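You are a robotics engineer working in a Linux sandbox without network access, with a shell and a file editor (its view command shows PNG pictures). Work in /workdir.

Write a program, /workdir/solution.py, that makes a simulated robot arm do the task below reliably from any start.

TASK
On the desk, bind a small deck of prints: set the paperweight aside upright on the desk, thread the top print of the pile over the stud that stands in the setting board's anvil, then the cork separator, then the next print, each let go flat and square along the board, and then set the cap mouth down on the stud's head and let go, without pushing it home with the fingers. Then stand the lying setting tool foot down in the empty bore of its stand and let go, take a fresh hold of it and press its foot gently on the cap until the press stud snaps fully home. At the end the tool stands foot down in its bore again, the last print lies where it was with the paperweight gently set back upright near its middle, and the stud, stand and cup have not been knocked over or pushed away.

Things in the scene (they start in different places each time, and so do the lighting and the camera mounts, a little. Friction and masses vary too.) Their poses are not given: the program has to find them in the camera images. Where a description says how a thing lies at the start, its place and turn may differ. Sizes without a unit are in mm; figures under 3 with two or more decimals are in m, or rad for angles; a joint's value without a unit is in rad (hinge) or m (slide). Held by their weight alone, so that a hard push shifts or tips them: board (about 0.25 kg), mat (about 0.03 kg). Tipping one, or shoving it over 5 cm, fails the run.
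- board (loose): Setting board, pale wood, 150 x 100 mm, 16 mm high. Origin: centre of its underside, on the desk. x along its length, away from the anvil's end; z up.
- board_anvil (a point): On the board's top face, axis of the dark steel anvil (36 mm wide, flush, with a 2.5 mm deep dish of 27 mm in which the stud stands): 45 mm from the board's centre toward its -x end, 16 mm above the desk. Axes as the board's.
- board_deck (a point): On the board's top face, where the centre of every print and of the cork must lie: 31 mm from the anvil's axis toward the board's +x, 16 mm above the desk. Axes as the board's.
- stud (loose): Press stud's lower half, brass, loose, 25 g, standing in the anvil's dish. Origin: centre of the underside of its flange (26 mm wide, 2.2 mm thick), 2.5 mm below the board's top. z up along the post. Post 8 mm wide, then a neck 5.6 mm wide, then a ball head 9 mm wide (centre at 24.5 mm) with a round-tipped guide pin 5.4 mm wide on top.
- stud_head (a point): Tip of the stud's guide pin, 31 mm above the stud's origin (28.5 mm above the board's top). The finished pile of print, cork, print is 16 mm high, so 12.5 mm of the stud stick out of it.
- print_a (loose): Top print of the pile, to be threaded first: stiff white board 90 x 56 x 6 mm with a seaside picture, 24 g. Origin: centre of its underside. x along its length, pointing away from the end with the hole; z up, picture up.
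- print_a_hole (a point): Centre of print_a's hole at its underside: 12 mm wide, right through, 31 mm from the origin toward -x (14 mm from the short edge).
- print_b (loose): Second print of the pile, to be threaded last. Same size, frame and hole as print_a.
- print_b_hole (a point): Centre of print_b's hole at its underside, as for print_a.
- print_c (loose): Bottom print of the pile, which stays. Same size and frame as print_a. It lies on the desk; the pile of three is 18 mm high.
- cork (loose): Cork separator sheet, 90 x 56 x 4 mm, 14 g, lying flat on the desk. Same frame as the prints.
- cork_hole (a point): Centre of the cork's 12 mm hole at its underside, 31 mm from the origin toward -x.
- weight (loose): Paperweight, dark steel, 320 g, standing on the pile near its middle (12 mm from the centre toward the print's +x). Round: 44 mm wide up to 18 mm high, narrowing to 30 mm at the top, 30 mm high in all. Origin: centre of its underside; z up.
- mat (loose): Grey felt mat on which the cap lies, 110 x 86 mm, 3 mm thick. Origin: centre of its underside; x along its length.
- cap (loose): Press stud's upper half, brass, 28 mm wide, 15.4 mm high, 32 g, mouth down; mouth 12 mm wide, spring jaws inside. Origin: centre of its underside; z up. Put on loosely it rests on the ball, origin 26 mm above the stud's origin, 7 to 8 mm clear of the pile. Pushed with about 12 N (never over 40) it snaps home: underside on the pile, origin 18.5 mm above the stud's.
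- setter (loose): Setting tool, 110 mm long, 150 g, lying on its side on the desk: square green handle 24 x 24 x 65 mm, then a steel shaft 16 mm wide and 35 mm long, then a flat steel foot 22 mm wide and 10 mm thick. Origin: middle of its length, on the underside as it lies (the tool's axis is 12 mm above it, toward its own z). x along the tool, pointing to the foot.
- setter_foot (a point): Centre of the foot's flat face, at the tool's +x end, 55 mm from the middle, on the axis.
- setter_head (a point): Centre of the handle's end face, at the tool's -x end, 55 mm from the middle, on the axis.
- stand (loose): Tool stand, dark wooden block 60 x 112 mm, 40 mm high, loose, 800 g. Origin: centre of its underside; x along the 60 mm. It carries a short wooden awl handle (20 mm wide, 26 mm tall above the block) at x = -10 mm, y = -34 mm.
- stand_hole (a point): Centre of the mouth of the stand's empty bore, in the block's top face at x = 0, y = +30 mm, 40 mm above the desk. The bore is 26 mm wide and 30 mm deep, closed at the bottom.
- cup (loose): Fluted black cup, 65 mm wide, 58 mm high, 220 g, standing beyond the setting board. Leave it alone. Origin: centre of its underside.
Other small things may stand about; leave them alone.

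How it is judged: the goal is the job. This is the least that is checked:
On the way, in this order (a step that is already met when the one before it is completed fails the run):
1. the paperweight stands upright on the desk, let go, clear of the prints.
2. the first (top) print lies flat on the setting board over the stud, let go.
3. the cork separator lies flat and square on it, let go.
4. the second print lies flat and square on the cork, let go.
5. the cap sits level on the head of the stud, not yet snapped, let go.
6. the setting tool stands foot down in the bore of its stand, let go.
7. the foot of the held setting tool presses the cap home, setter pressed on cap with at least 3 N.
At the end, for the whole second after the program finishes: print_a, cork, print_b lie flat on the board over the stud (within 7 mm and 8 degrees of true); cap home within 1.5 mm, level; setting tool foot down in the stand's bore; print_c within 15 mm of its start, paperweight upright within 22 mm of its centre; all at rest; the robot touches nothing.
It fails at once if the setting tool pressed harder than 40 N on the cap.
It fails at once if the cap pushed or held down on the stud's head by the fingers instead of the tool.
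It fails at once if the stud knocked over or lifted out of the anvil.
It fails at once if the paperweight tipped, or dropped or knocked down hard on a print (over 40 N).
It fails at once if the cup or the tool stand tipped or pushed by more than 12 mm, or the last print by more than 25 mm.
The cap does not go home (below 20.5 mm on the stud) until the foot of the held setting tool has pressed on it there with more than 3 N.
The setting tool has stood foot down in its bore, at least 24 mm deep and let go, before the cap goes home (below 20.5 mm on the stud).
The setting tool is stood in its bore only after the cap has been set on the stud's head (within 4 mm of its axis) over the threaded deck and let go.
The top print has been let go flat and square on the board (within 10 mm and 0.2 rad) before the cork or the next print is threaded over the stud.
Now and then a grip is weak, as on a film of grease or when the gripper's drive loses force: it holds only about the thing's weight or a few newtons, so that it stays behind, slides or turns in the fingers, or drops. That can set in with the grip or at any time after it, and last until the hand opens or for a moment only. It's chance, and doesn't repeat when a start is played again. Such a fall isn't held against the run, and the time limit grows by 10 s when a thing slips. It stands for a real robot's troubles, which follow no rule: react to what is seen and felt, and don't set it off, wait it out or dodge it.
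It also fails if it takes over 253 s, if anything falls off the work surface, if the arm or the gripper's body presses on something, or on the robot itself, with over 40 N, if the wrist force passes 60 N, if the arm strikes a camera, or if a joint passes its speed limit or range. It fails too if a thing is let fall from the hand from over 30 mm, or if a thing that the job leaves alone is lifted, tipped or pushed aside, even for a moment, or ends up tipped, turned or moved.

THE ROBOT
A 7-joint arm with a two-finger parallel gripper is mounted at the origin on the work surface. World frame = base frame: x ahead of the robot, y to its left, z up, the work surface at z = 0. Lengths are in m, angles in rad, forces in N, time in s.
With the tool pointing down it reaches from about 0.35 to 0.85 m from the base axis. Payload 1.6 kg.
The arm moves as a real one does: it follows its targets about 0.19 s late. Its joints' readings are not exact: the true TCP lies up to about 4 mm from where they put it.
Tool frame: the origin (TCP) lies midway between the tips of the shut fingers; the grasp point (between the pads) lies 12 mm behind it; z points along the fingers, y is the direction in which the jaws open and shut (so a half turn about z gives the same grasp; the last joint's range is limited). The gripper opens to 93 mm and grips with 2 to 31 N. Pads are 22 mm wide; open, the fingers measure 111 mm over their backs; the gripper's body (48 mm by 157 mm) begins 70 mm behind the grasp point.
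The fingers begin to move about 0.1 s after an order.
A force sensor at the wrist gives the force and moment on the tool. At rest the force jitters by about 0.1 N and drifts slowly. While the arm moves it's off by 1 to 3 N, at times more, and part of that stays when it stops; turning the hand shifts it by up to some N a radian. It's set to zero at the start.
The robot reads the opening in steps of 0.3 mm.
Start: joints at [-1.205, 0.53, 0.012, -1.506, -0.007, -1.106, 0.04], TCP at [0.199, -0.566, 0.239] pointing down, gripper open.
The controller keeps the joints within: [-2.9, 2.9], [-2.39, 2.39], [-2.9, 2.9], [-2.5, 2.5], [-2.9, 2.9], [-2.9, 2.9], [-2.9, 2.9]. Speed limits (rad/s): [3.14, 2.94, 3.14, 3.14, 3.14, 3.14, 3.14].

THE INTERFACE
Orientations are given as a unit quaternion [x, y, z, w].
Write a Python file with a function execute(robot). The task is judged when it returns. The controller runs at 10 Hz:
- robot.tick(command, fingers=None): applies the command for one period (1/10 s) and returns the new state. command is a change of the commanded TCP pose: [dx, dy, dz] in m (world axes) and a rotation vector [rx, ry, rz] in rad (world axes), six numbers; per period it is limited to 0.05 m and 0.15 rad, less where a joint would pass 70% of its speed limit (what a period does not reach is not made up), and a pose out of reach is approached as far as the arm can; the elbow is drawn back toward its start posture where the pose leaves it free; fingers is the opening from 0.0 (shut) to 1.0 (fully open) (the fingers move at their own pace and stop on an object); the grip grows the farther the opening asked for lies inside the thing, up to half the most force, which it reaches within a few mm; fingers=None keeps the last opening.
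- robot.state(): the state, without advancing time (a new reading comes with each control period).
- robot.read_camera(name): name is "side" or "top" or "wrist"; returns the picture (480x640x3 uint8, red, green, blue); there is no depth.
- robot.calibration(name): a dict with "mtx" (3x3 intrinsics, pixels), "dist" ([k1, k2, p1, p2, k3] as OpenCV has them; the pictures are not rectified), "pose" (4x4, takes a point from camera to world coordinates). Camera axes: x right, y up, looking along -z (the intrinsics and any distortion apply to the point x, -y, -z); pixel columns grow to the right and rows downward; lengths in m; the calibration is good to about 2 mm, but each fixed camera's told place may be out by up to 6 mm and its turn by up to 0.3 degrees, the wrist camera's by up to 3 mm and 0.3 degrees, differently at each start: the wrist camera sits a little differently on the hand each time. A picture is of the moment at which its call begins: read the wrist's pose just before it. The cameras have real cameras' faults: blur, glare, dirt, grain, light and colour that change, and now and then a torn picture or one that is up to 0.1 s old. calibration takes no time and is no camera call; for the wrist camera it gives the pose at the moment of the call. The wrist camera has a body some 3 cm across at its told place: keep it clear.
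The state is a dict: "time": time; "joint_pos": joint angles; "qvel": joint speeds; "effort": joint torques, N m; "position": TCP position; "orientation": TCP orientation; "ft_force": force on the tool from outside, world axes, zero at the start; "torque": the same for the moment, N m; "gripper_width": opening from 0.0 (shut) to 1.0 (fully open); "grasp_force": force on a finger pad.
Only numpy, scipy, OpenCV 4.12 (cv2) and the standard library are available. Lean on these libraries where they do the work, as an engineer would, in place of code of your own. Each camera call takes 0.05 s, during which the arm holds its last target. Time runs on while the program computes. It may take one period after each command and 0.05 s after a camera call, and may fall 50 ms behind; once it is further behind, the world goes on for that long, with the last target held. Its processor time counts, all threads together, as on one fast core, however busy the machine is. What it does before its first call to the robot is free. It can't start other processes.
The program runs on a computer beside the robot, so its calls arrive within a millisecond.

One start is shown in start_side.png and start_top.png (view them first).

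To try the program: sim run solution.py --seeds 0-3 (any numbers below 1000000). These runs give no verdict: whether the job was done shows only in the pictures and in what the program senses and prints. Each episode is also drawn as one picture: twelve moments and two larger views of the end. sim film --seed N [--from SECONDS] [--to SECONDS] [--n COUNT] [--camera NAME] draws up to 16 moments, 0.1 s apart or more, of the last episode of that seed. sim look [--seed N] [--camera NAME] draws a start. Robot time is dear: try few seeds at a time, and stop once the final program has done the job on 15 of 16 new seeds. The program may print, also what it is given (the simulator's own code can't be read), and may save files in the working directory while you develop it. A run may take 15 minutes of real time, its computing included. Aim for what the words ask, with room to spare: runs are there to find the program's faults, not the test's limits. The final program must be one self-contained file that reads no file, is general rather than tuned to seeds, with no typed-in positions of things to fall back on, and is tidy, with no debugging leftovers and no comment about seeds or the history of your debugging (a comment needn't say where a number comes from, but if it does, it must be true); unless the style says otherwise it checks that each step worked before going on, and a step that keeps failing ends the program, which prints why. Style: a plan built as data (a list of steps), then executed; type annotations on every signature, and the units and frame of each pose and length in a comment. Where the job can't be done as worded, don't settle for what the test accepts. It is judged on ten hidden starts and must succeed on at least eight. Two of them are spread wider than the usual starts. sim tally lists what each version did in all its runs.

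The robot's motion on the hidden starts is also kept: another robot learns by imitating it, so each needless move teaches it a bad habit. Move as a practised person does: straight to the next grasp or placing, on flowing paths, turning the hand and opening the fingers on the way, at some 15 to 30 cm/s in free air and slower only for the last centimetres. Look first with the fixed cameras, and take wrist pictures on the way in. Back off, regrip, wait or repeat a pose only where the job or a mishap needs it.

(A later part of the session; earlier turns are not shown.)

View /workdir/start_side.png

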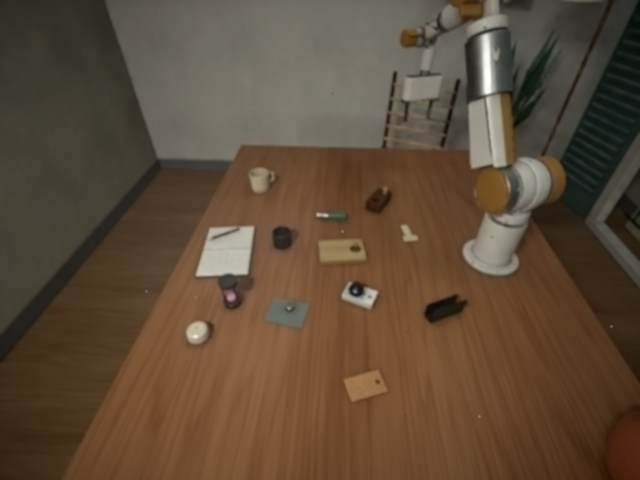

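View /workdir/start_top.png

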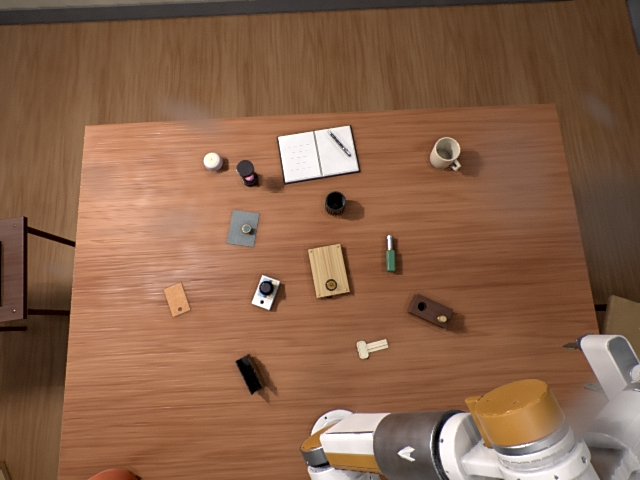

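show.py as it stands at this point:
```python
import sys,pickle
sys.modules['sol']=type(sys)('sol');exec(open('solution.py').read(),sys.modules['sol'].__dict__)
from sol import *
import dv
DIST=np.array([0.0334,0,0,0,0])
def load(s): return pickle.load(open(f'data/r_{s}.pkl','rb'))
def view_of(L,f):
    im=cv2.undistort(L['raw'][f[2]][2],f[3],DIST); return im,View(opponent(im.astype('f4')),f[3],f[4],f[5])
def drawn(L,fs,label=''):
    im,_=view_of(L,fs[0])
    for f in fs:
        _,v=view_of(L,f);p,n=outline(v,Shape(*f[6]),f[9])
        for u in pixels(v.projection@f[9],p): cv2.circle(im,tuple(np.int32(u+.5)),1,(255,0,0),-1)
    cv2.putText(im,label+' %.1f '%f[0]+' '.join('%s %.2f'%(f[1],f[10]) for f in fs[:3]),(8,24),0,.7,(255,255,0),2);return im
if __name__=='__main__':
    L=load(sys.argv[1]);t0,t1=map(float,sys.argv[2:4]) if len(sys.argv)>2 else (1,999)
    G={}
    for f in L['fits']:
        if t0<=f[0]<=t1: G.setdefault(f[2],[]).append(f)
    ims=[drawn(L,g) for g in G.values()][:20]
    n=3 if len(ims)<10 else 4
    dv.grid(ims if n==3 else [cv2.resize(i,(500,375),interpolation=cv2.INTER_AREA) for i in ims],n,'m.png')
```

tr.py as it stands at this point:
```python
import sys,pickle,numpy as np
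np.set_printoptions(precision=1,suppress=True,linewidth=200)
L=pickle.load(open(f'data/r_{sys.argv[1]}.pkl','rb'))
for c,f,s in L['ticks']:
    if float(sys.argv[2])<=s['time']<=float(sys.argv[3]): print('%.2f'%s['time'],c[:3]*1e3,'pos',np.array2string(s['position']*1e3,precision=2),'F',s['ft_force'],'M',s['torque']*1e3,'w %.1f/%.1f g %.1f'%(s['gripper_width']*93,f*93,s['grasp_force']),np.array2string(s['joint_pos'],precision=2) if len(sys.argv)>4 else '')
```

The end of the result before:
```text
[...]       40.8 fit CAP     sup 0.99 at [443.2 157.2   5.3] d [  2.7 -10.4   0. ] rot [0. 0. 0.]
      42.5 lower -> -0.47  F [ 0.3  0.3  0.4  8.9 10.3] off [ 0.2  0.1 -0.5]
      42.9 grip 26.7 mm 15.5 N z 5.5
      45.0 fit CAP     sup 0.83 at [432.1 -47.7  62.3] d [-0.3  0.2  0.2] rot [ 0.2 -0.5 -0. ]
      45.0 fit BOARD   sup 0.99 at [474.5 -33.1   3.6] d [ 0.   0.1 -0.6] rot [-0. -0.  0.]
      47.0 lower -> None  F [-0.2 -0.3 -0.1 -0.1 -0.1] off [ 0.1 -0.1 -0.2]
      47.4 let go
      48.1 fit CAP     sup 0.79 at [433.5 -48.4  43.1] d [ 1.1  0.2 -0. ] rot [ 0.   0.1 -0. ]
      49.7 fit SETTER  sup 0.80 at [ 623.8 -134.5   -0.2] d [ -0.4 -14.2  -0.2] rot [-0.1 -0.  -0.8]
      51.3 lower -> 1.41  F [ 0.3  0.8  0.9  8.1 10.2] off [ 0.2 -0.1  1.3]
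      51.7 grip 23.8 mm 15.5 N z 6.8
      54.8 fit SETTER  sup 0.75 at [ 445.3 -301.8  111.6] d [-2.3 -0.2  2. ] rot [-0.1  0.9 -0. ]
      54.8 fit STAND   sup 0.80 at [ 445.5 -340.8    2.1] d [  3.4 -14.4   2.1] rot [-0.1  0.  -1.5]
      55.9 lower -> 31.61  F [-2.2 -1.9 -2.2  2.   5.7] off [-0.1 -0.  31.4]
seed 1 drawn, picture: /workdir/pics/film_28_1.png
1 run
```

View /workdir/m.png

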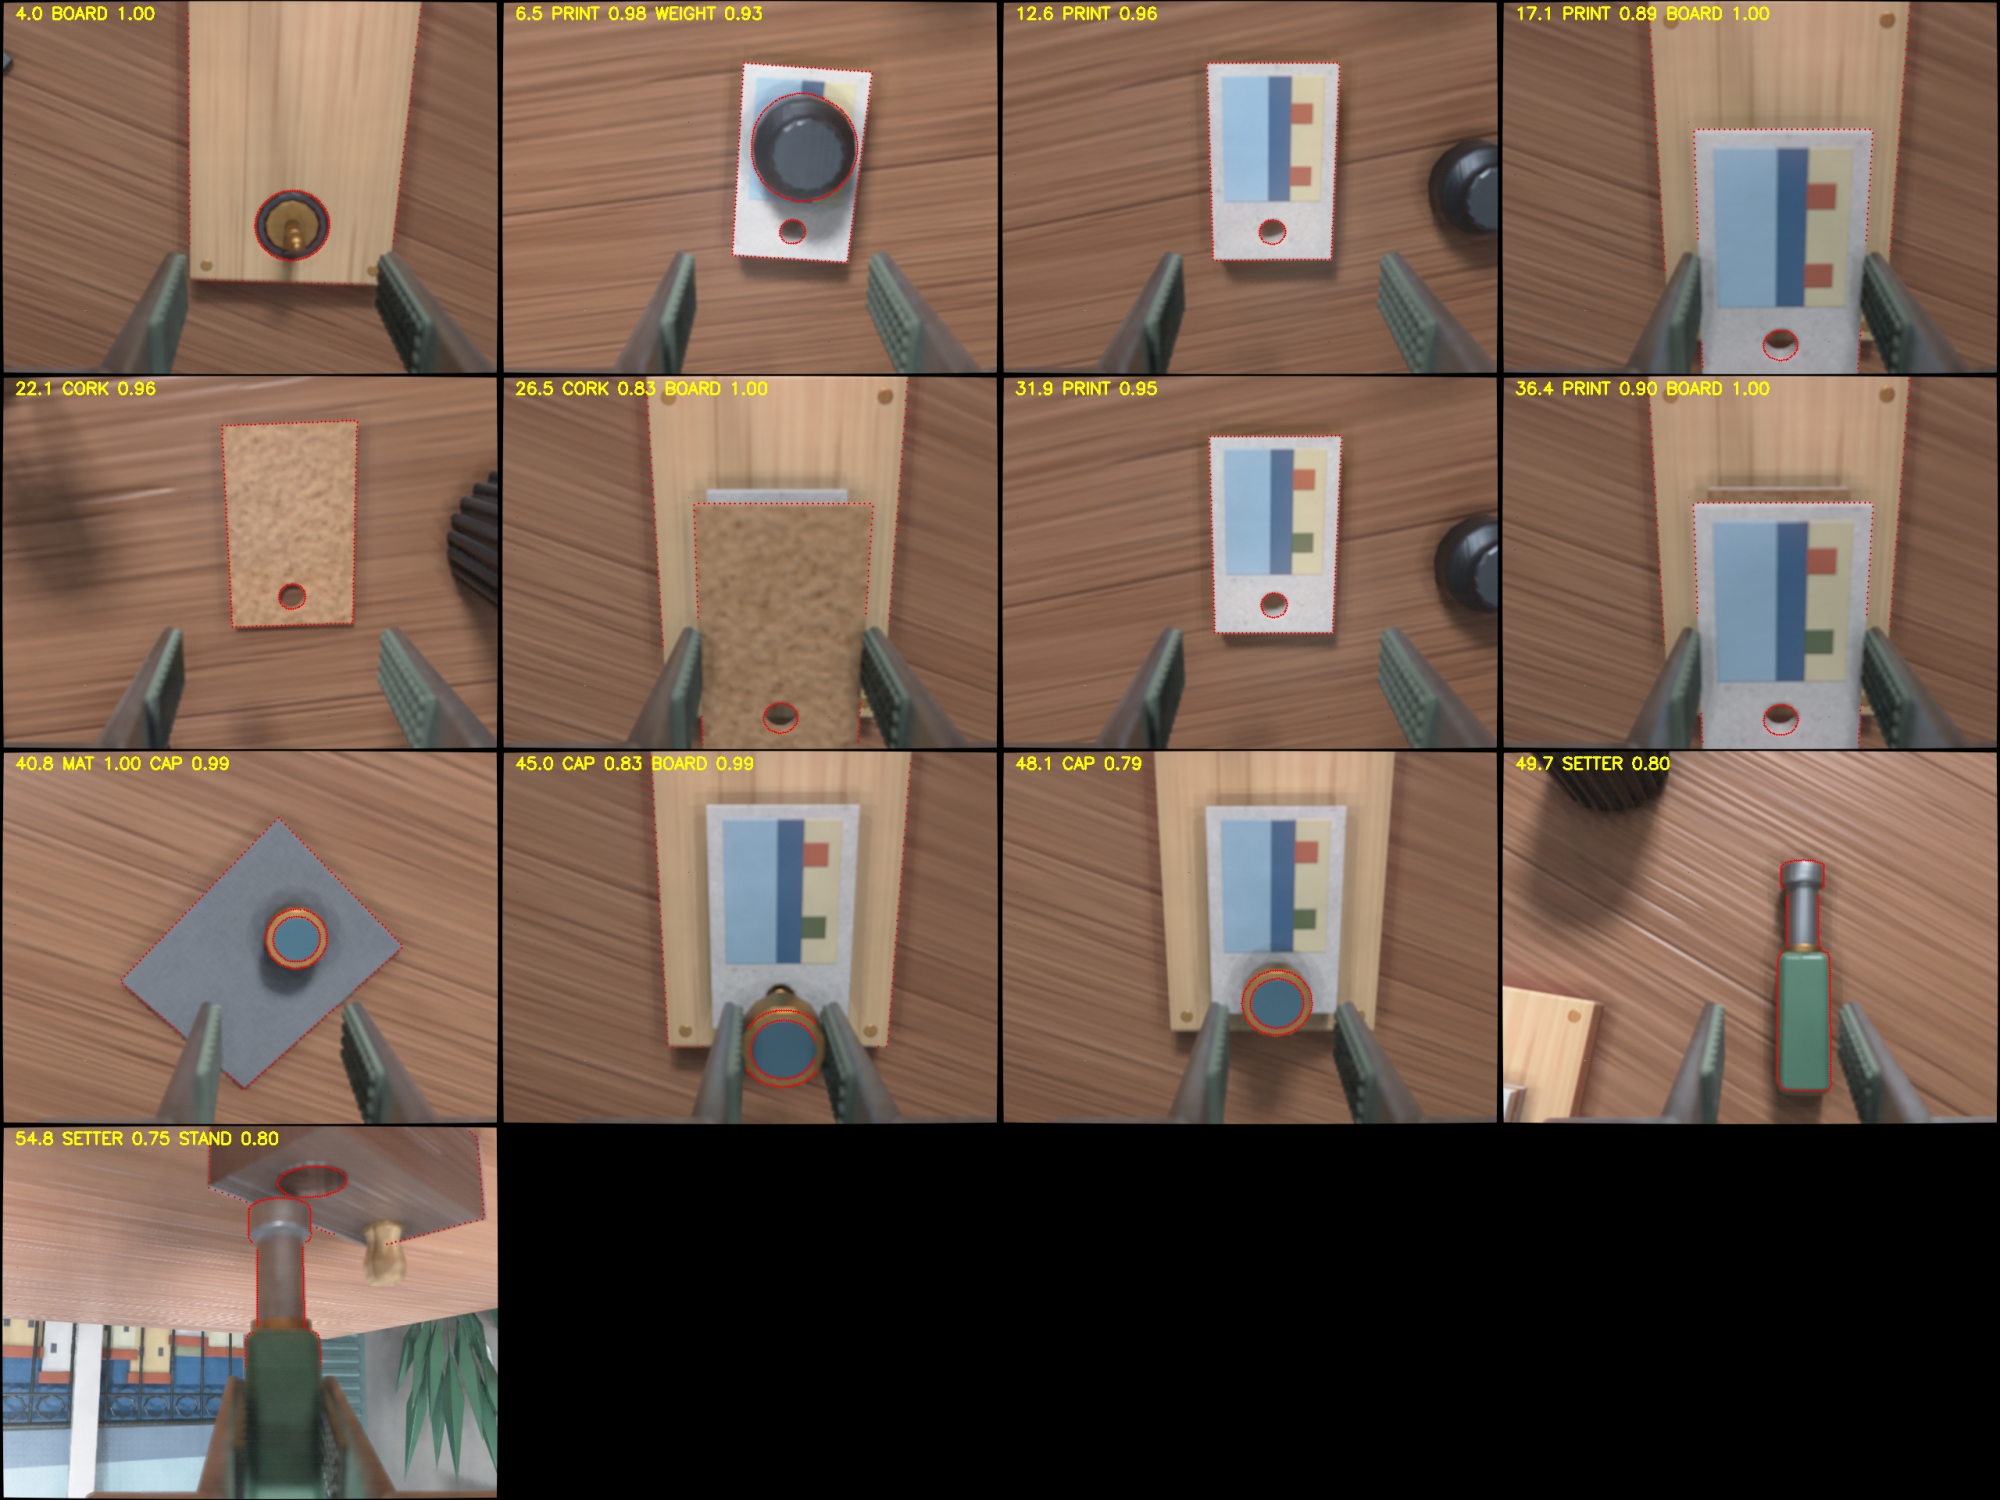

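```bash
cd /workdir; cat > zoom.py <<'E'
from show import *
def zoom(L,t,u,v,w,h,k,draw=True):
    fs=[f for f in L['fits'] if abs(f[0]-t)<.07];im,_=view_of(L,fs[0]);im=cv2.resize(im[v:v+h,u:u+w],None,fx=k,fy=k,interpolation=cv2.INTER_CUBIC)
    im=cv2.convertScaleAbs(im,alpha=1.3)
    for f in fs:
        _,V=view_of(L,f);p,n=outline(V,Shape(*f[6]),f[9])
        for q in pixels(V.projection@f[9],p): cv2.circle(im,tuple(np.int32((q+.5-[u,v])*k)),1,(255,0,0),-1)
    return im
E
python3 -c "
from zoom import *
L=load(1)
a=zoom(L,54.8,250,0,260,400,3);b=zoom(L,49.7,320,110,130,400,3)
b=np.vstack([b,np.zeros((1200-len(b),390,3),'u1')])
c=np.vstack([zoom(L,45.0,285,300,150,150,4),zoom(L,40.8,305,165,150,150,4)])
cv2.imwrite('m.png',np.hstack([a,b,c])[...,::-1])
"; python3 tr.py 1 54.5 56.2 j
```

View /workdir/m.png

```text
54.57 [0. 0. 0.] pos [ 448.85 -299.48  125.46] F [-0.2  0.5 -2.4] M [ 384.5 -726.8   -2.1] w 23.8/12.0 g 15.5 [-0.1   1.12 -0.25 -1.31 -0.48 -1.63 -0.58]
54.67 [0. 0. 0.] pos [ 448.57 -300.16  125.13] F [ 0.6  0.7 -2.3] M [ 378.1 -726.9   11.2] w 23.8/12.0 g 15.5 [-0.11  1.12 -0.25 -1.31 -0.48 -1.63 -0.58]
54.77 [0. 0. 0.] pos [ 448.49 -300.3   124.7 ] F [ 0.7  0.8 -2.6] M [ 382.1 -729.5    5.2] w 23.8/12.0 g 15.5 [-0.11  1.12 -0.25 -1.31 -0.48 -1.63 -0.58]
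54.92 [-0.  -0.4 -0.2] pos [ 448.44 -300.26  123.96] F [ 0.2  0.9 -2.3] M [ 389.6 -726.4    7.3] w 23.8/12.0 g 15.5 [-0.11  1.12 -0.25 -1.31 -0.48 -1.63 -0.58]
55.02 [-0.2 -1.5 -0.8] pos [ 448.33 -300.46  123.62] F [ 0.6  1.4 -2.2] M [ 391.3 -727.    -0.5] w 23.8/12.0 g 15.5 [-0.11  1.12 -0.25 -1.31 -0.48 -1.63 -0.58]
55.12 [-0.3 -2.9 -1.5] pos [ 448.09 -301.24  123.16] F [ 0.3  1.2 -1.8] M [ 385.1 -721.5   -4.1] w 23.8/12.0 g 15.5 [-0.11  1.12 -0.25 -1.31 -0.48 -1.63 -0.58]
55.22 [-0.4 -3.9 -2.1] pos [ 447.81 -303.21  121.96] F [ 0.2  1.1 -2. ] M [ 380.8 -722.6   12.4] w 23.8/12.0 g 15.5 [-0.11  1.12 -0.25 -1.31 -0.49 -1.63 -0.58]
55.32 [-0.4 -3.6 -2.1] pos [ 447.32 -306.25  120.28] F [ 0.7  1.1 -2.2] M [ 389.9 -720.3    2.6] w 23.8/12.0 g 15.5 [-0.12  1.12 -0.25 -1.31 -0.49 -1.62 -0.58]
55.42 [-0.3 -2.3 -1.9] pos [ 446.9  -309.75  118.33] F [ 0.5  0.6 -1.5] M [ 382.7 -734.    11.8] w 23.8/12.0 g 15.5 [-0.12  1.12 -0.25 -1.31 -0.49 -1.62 -0.58]
55.52 [-0.1 -1.  -1.7] pos [ 446.52 -312.71  116.36] F [ 0.3  0.7 -2.2] M [ 371.8 -722.3    7.7] w 23.8/12.0 g 15.5 [-0.13  1.13 -0.25 -1.3  -0.49 -1.61 -0.59]
55.62 [-0.  -0.2 -1.5] pos [ 446.32 -314.59  114.53] F [ 0.2  1.1 -1.9] M [ 379.1 -724.5   12.7] w 23.8/12.0 g 15.5 [-0.13  1.13 -0.24 -1.3  -0.49 -1.61 -0.59]
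55.72 [ 0.   0.  -1.5] pos [ 446.3  -315.45  112.85] F [ 0.3  0.8 -2.2] M [ 380.  -729.2   -0.3] w 23.8/12.0 g 15.5 [-0.13  1.13 -0.24 -1.3  -0.49 -1.6  -0.59]
55.82 [ 0.   0.  -1.6] pos [ 446.29 -315.86  111.76] F [0.6 2.  2. ] M [ 223.7  -90.8 -157.4] w 23.8/12.0 g 15.5 [-0.13  1.13 -0.24 -1.3  -0.49 -1.6  -0.59]
55.92 [0.  0.  3.8] pos [ 446.29 -315.98  111.55] F [0.8 3.9 5.7] M [ 143.9  417.2 -338.7] w 23.8/12.0 g 15.5 [-0.13  1.13 -0.24 -1.3  -0.49 -1.6  -0.58]
```

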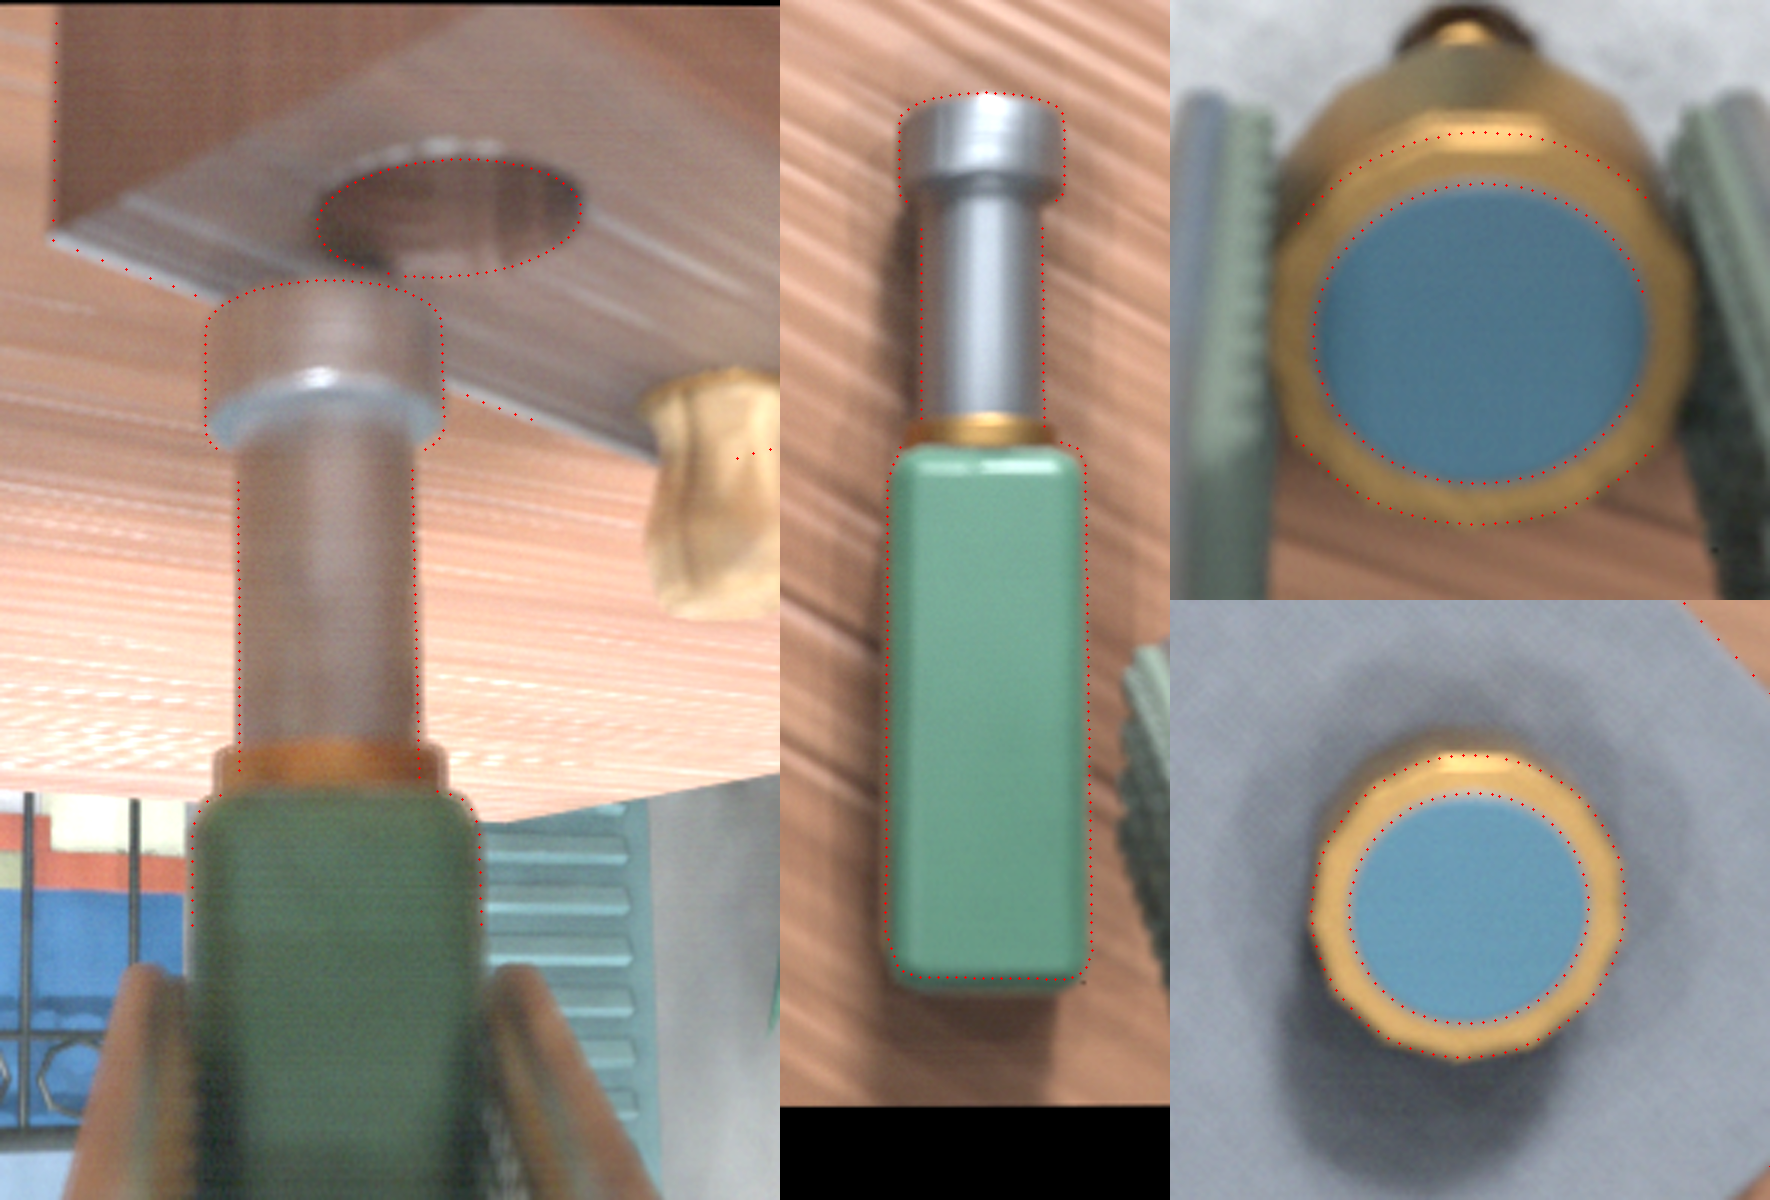

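```bash
cd /workdir; cat > t5.py <<'E'
from show import *
np.set_printoptions(precision=2,suppress=True)
L=load(1);fs=[f for f in L['fits'] if f[1]=='SETTER']
log,pics=pickle.load(open('data/q_1.pkl','rb'));P={p[0]:p for p in pics}
def mk(n):
    _,s,c,im=P[n];im=cv2.undistort(im,c['mtx'],c['dist']);return im,View(opponent(im.astype('f4')),c['mtx'],np.array(c['pose'])),pose(.6217,-.1332,.002,.51)
items=[mk('setter1'),mk('setter2')]+[(*view_of(L,f),f[7] if i else f[9]) for i,f in enumerate(fs)]
out=[]
for r in (.002,.003,.004):
  S=Shape((rounded_box((-0.055, 0.010), (-0.012, 0.012), (0, 0.024), r),carry(FOOT, rings((0.016, 0.010), (0.016, 0.045))),carry(FOOT, rings((0.020, 0.0415), (0.020, 0.045))),carry(FOOT, rings((0.021, 0),(0.022,0.0006), (0.022, 0.010)))))
  for w in (.33,.1):
    res=[]
    for im,v,g in items:
        v=View(v.image*np.float32([w*3,1,1]),v.matrix,v.camera,v.hidden)
        f=fit(v,S,g,Doubt((.003,.003,.003,.002,.002,.02)));res.append('%s %.2f'%((np.linalg.inv(g)@f.pose)[:3,3]*1e3,f.support))
        if r==.003 and w==.1:
            c=pixels(v.projection@f.pose,np.array([0,0,.012]));u0,v0=int(c[0])-60,max(0,min(int(c[1])-180,120));k=4
            z=cv2.resize(im[v0:v0+360,u0:u0+120],None,fx=k,fy=k,interpolation=cv2.INTER_CUBIC);p,n=outline(v,S,f.pose)
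            for q in pixels(v.projection@f.pose,p): cv2.circle(z,tuple(np.int32((q+.5-[u0,v0])*k)),1,(255,0,0),-1)
            out.append(z)
    print(r,w,*res)
dv.grid(out,4,'m.png')
E
python3 t5.py
```

View /workdir/m.png

```text
0.002 0.33 [ 0.06 -0.01  2.32] 0.83 [ 1.32 -0.14 -4.2 ] 0.77 [0.17 0.07 0.54] 0.81 [-2.74  0.04  4.  ] 0.75
0.002 0.1 [0.14 0.   2.68] 0.82 [ 1.85 -0.12 -4.57] 0.76 [-0.97  0.45  4.37] 0.85 [-2.93  0.08  4.5 ] 0.71
0.003 0.33 [0.02 0.04 3.13] 0.83 [ 0.4  -0.09 -3.22] 0.82 [0.08 0.03 0.46] 0.82 [-2.33  0.08  5.6 ] 0.66
0.003 0.1 [0.1  0.05 3.48] 0.83 [ 0.87 -0.08 -3.58] 0.81 [-1.06  0.4   4.34] 0.87 [-3.09  0.02  4.89] 0.69
0.004 0.33 [-0.    0.07  3.94] 0.81 [-0.29 -0.07 -2.52] 0.84 [-0.   -0.02  0.39] 0.82 [-1.53 -0.15  3.92] 0.69
0.004 0.1 [0.08 0.1  4.29] 0.81 [ 0.25 -0.07 -2.94] 0.82 [-1.19  0.36  4.53] 0.84 [-3.68  0.03  6.35] 0.63
```

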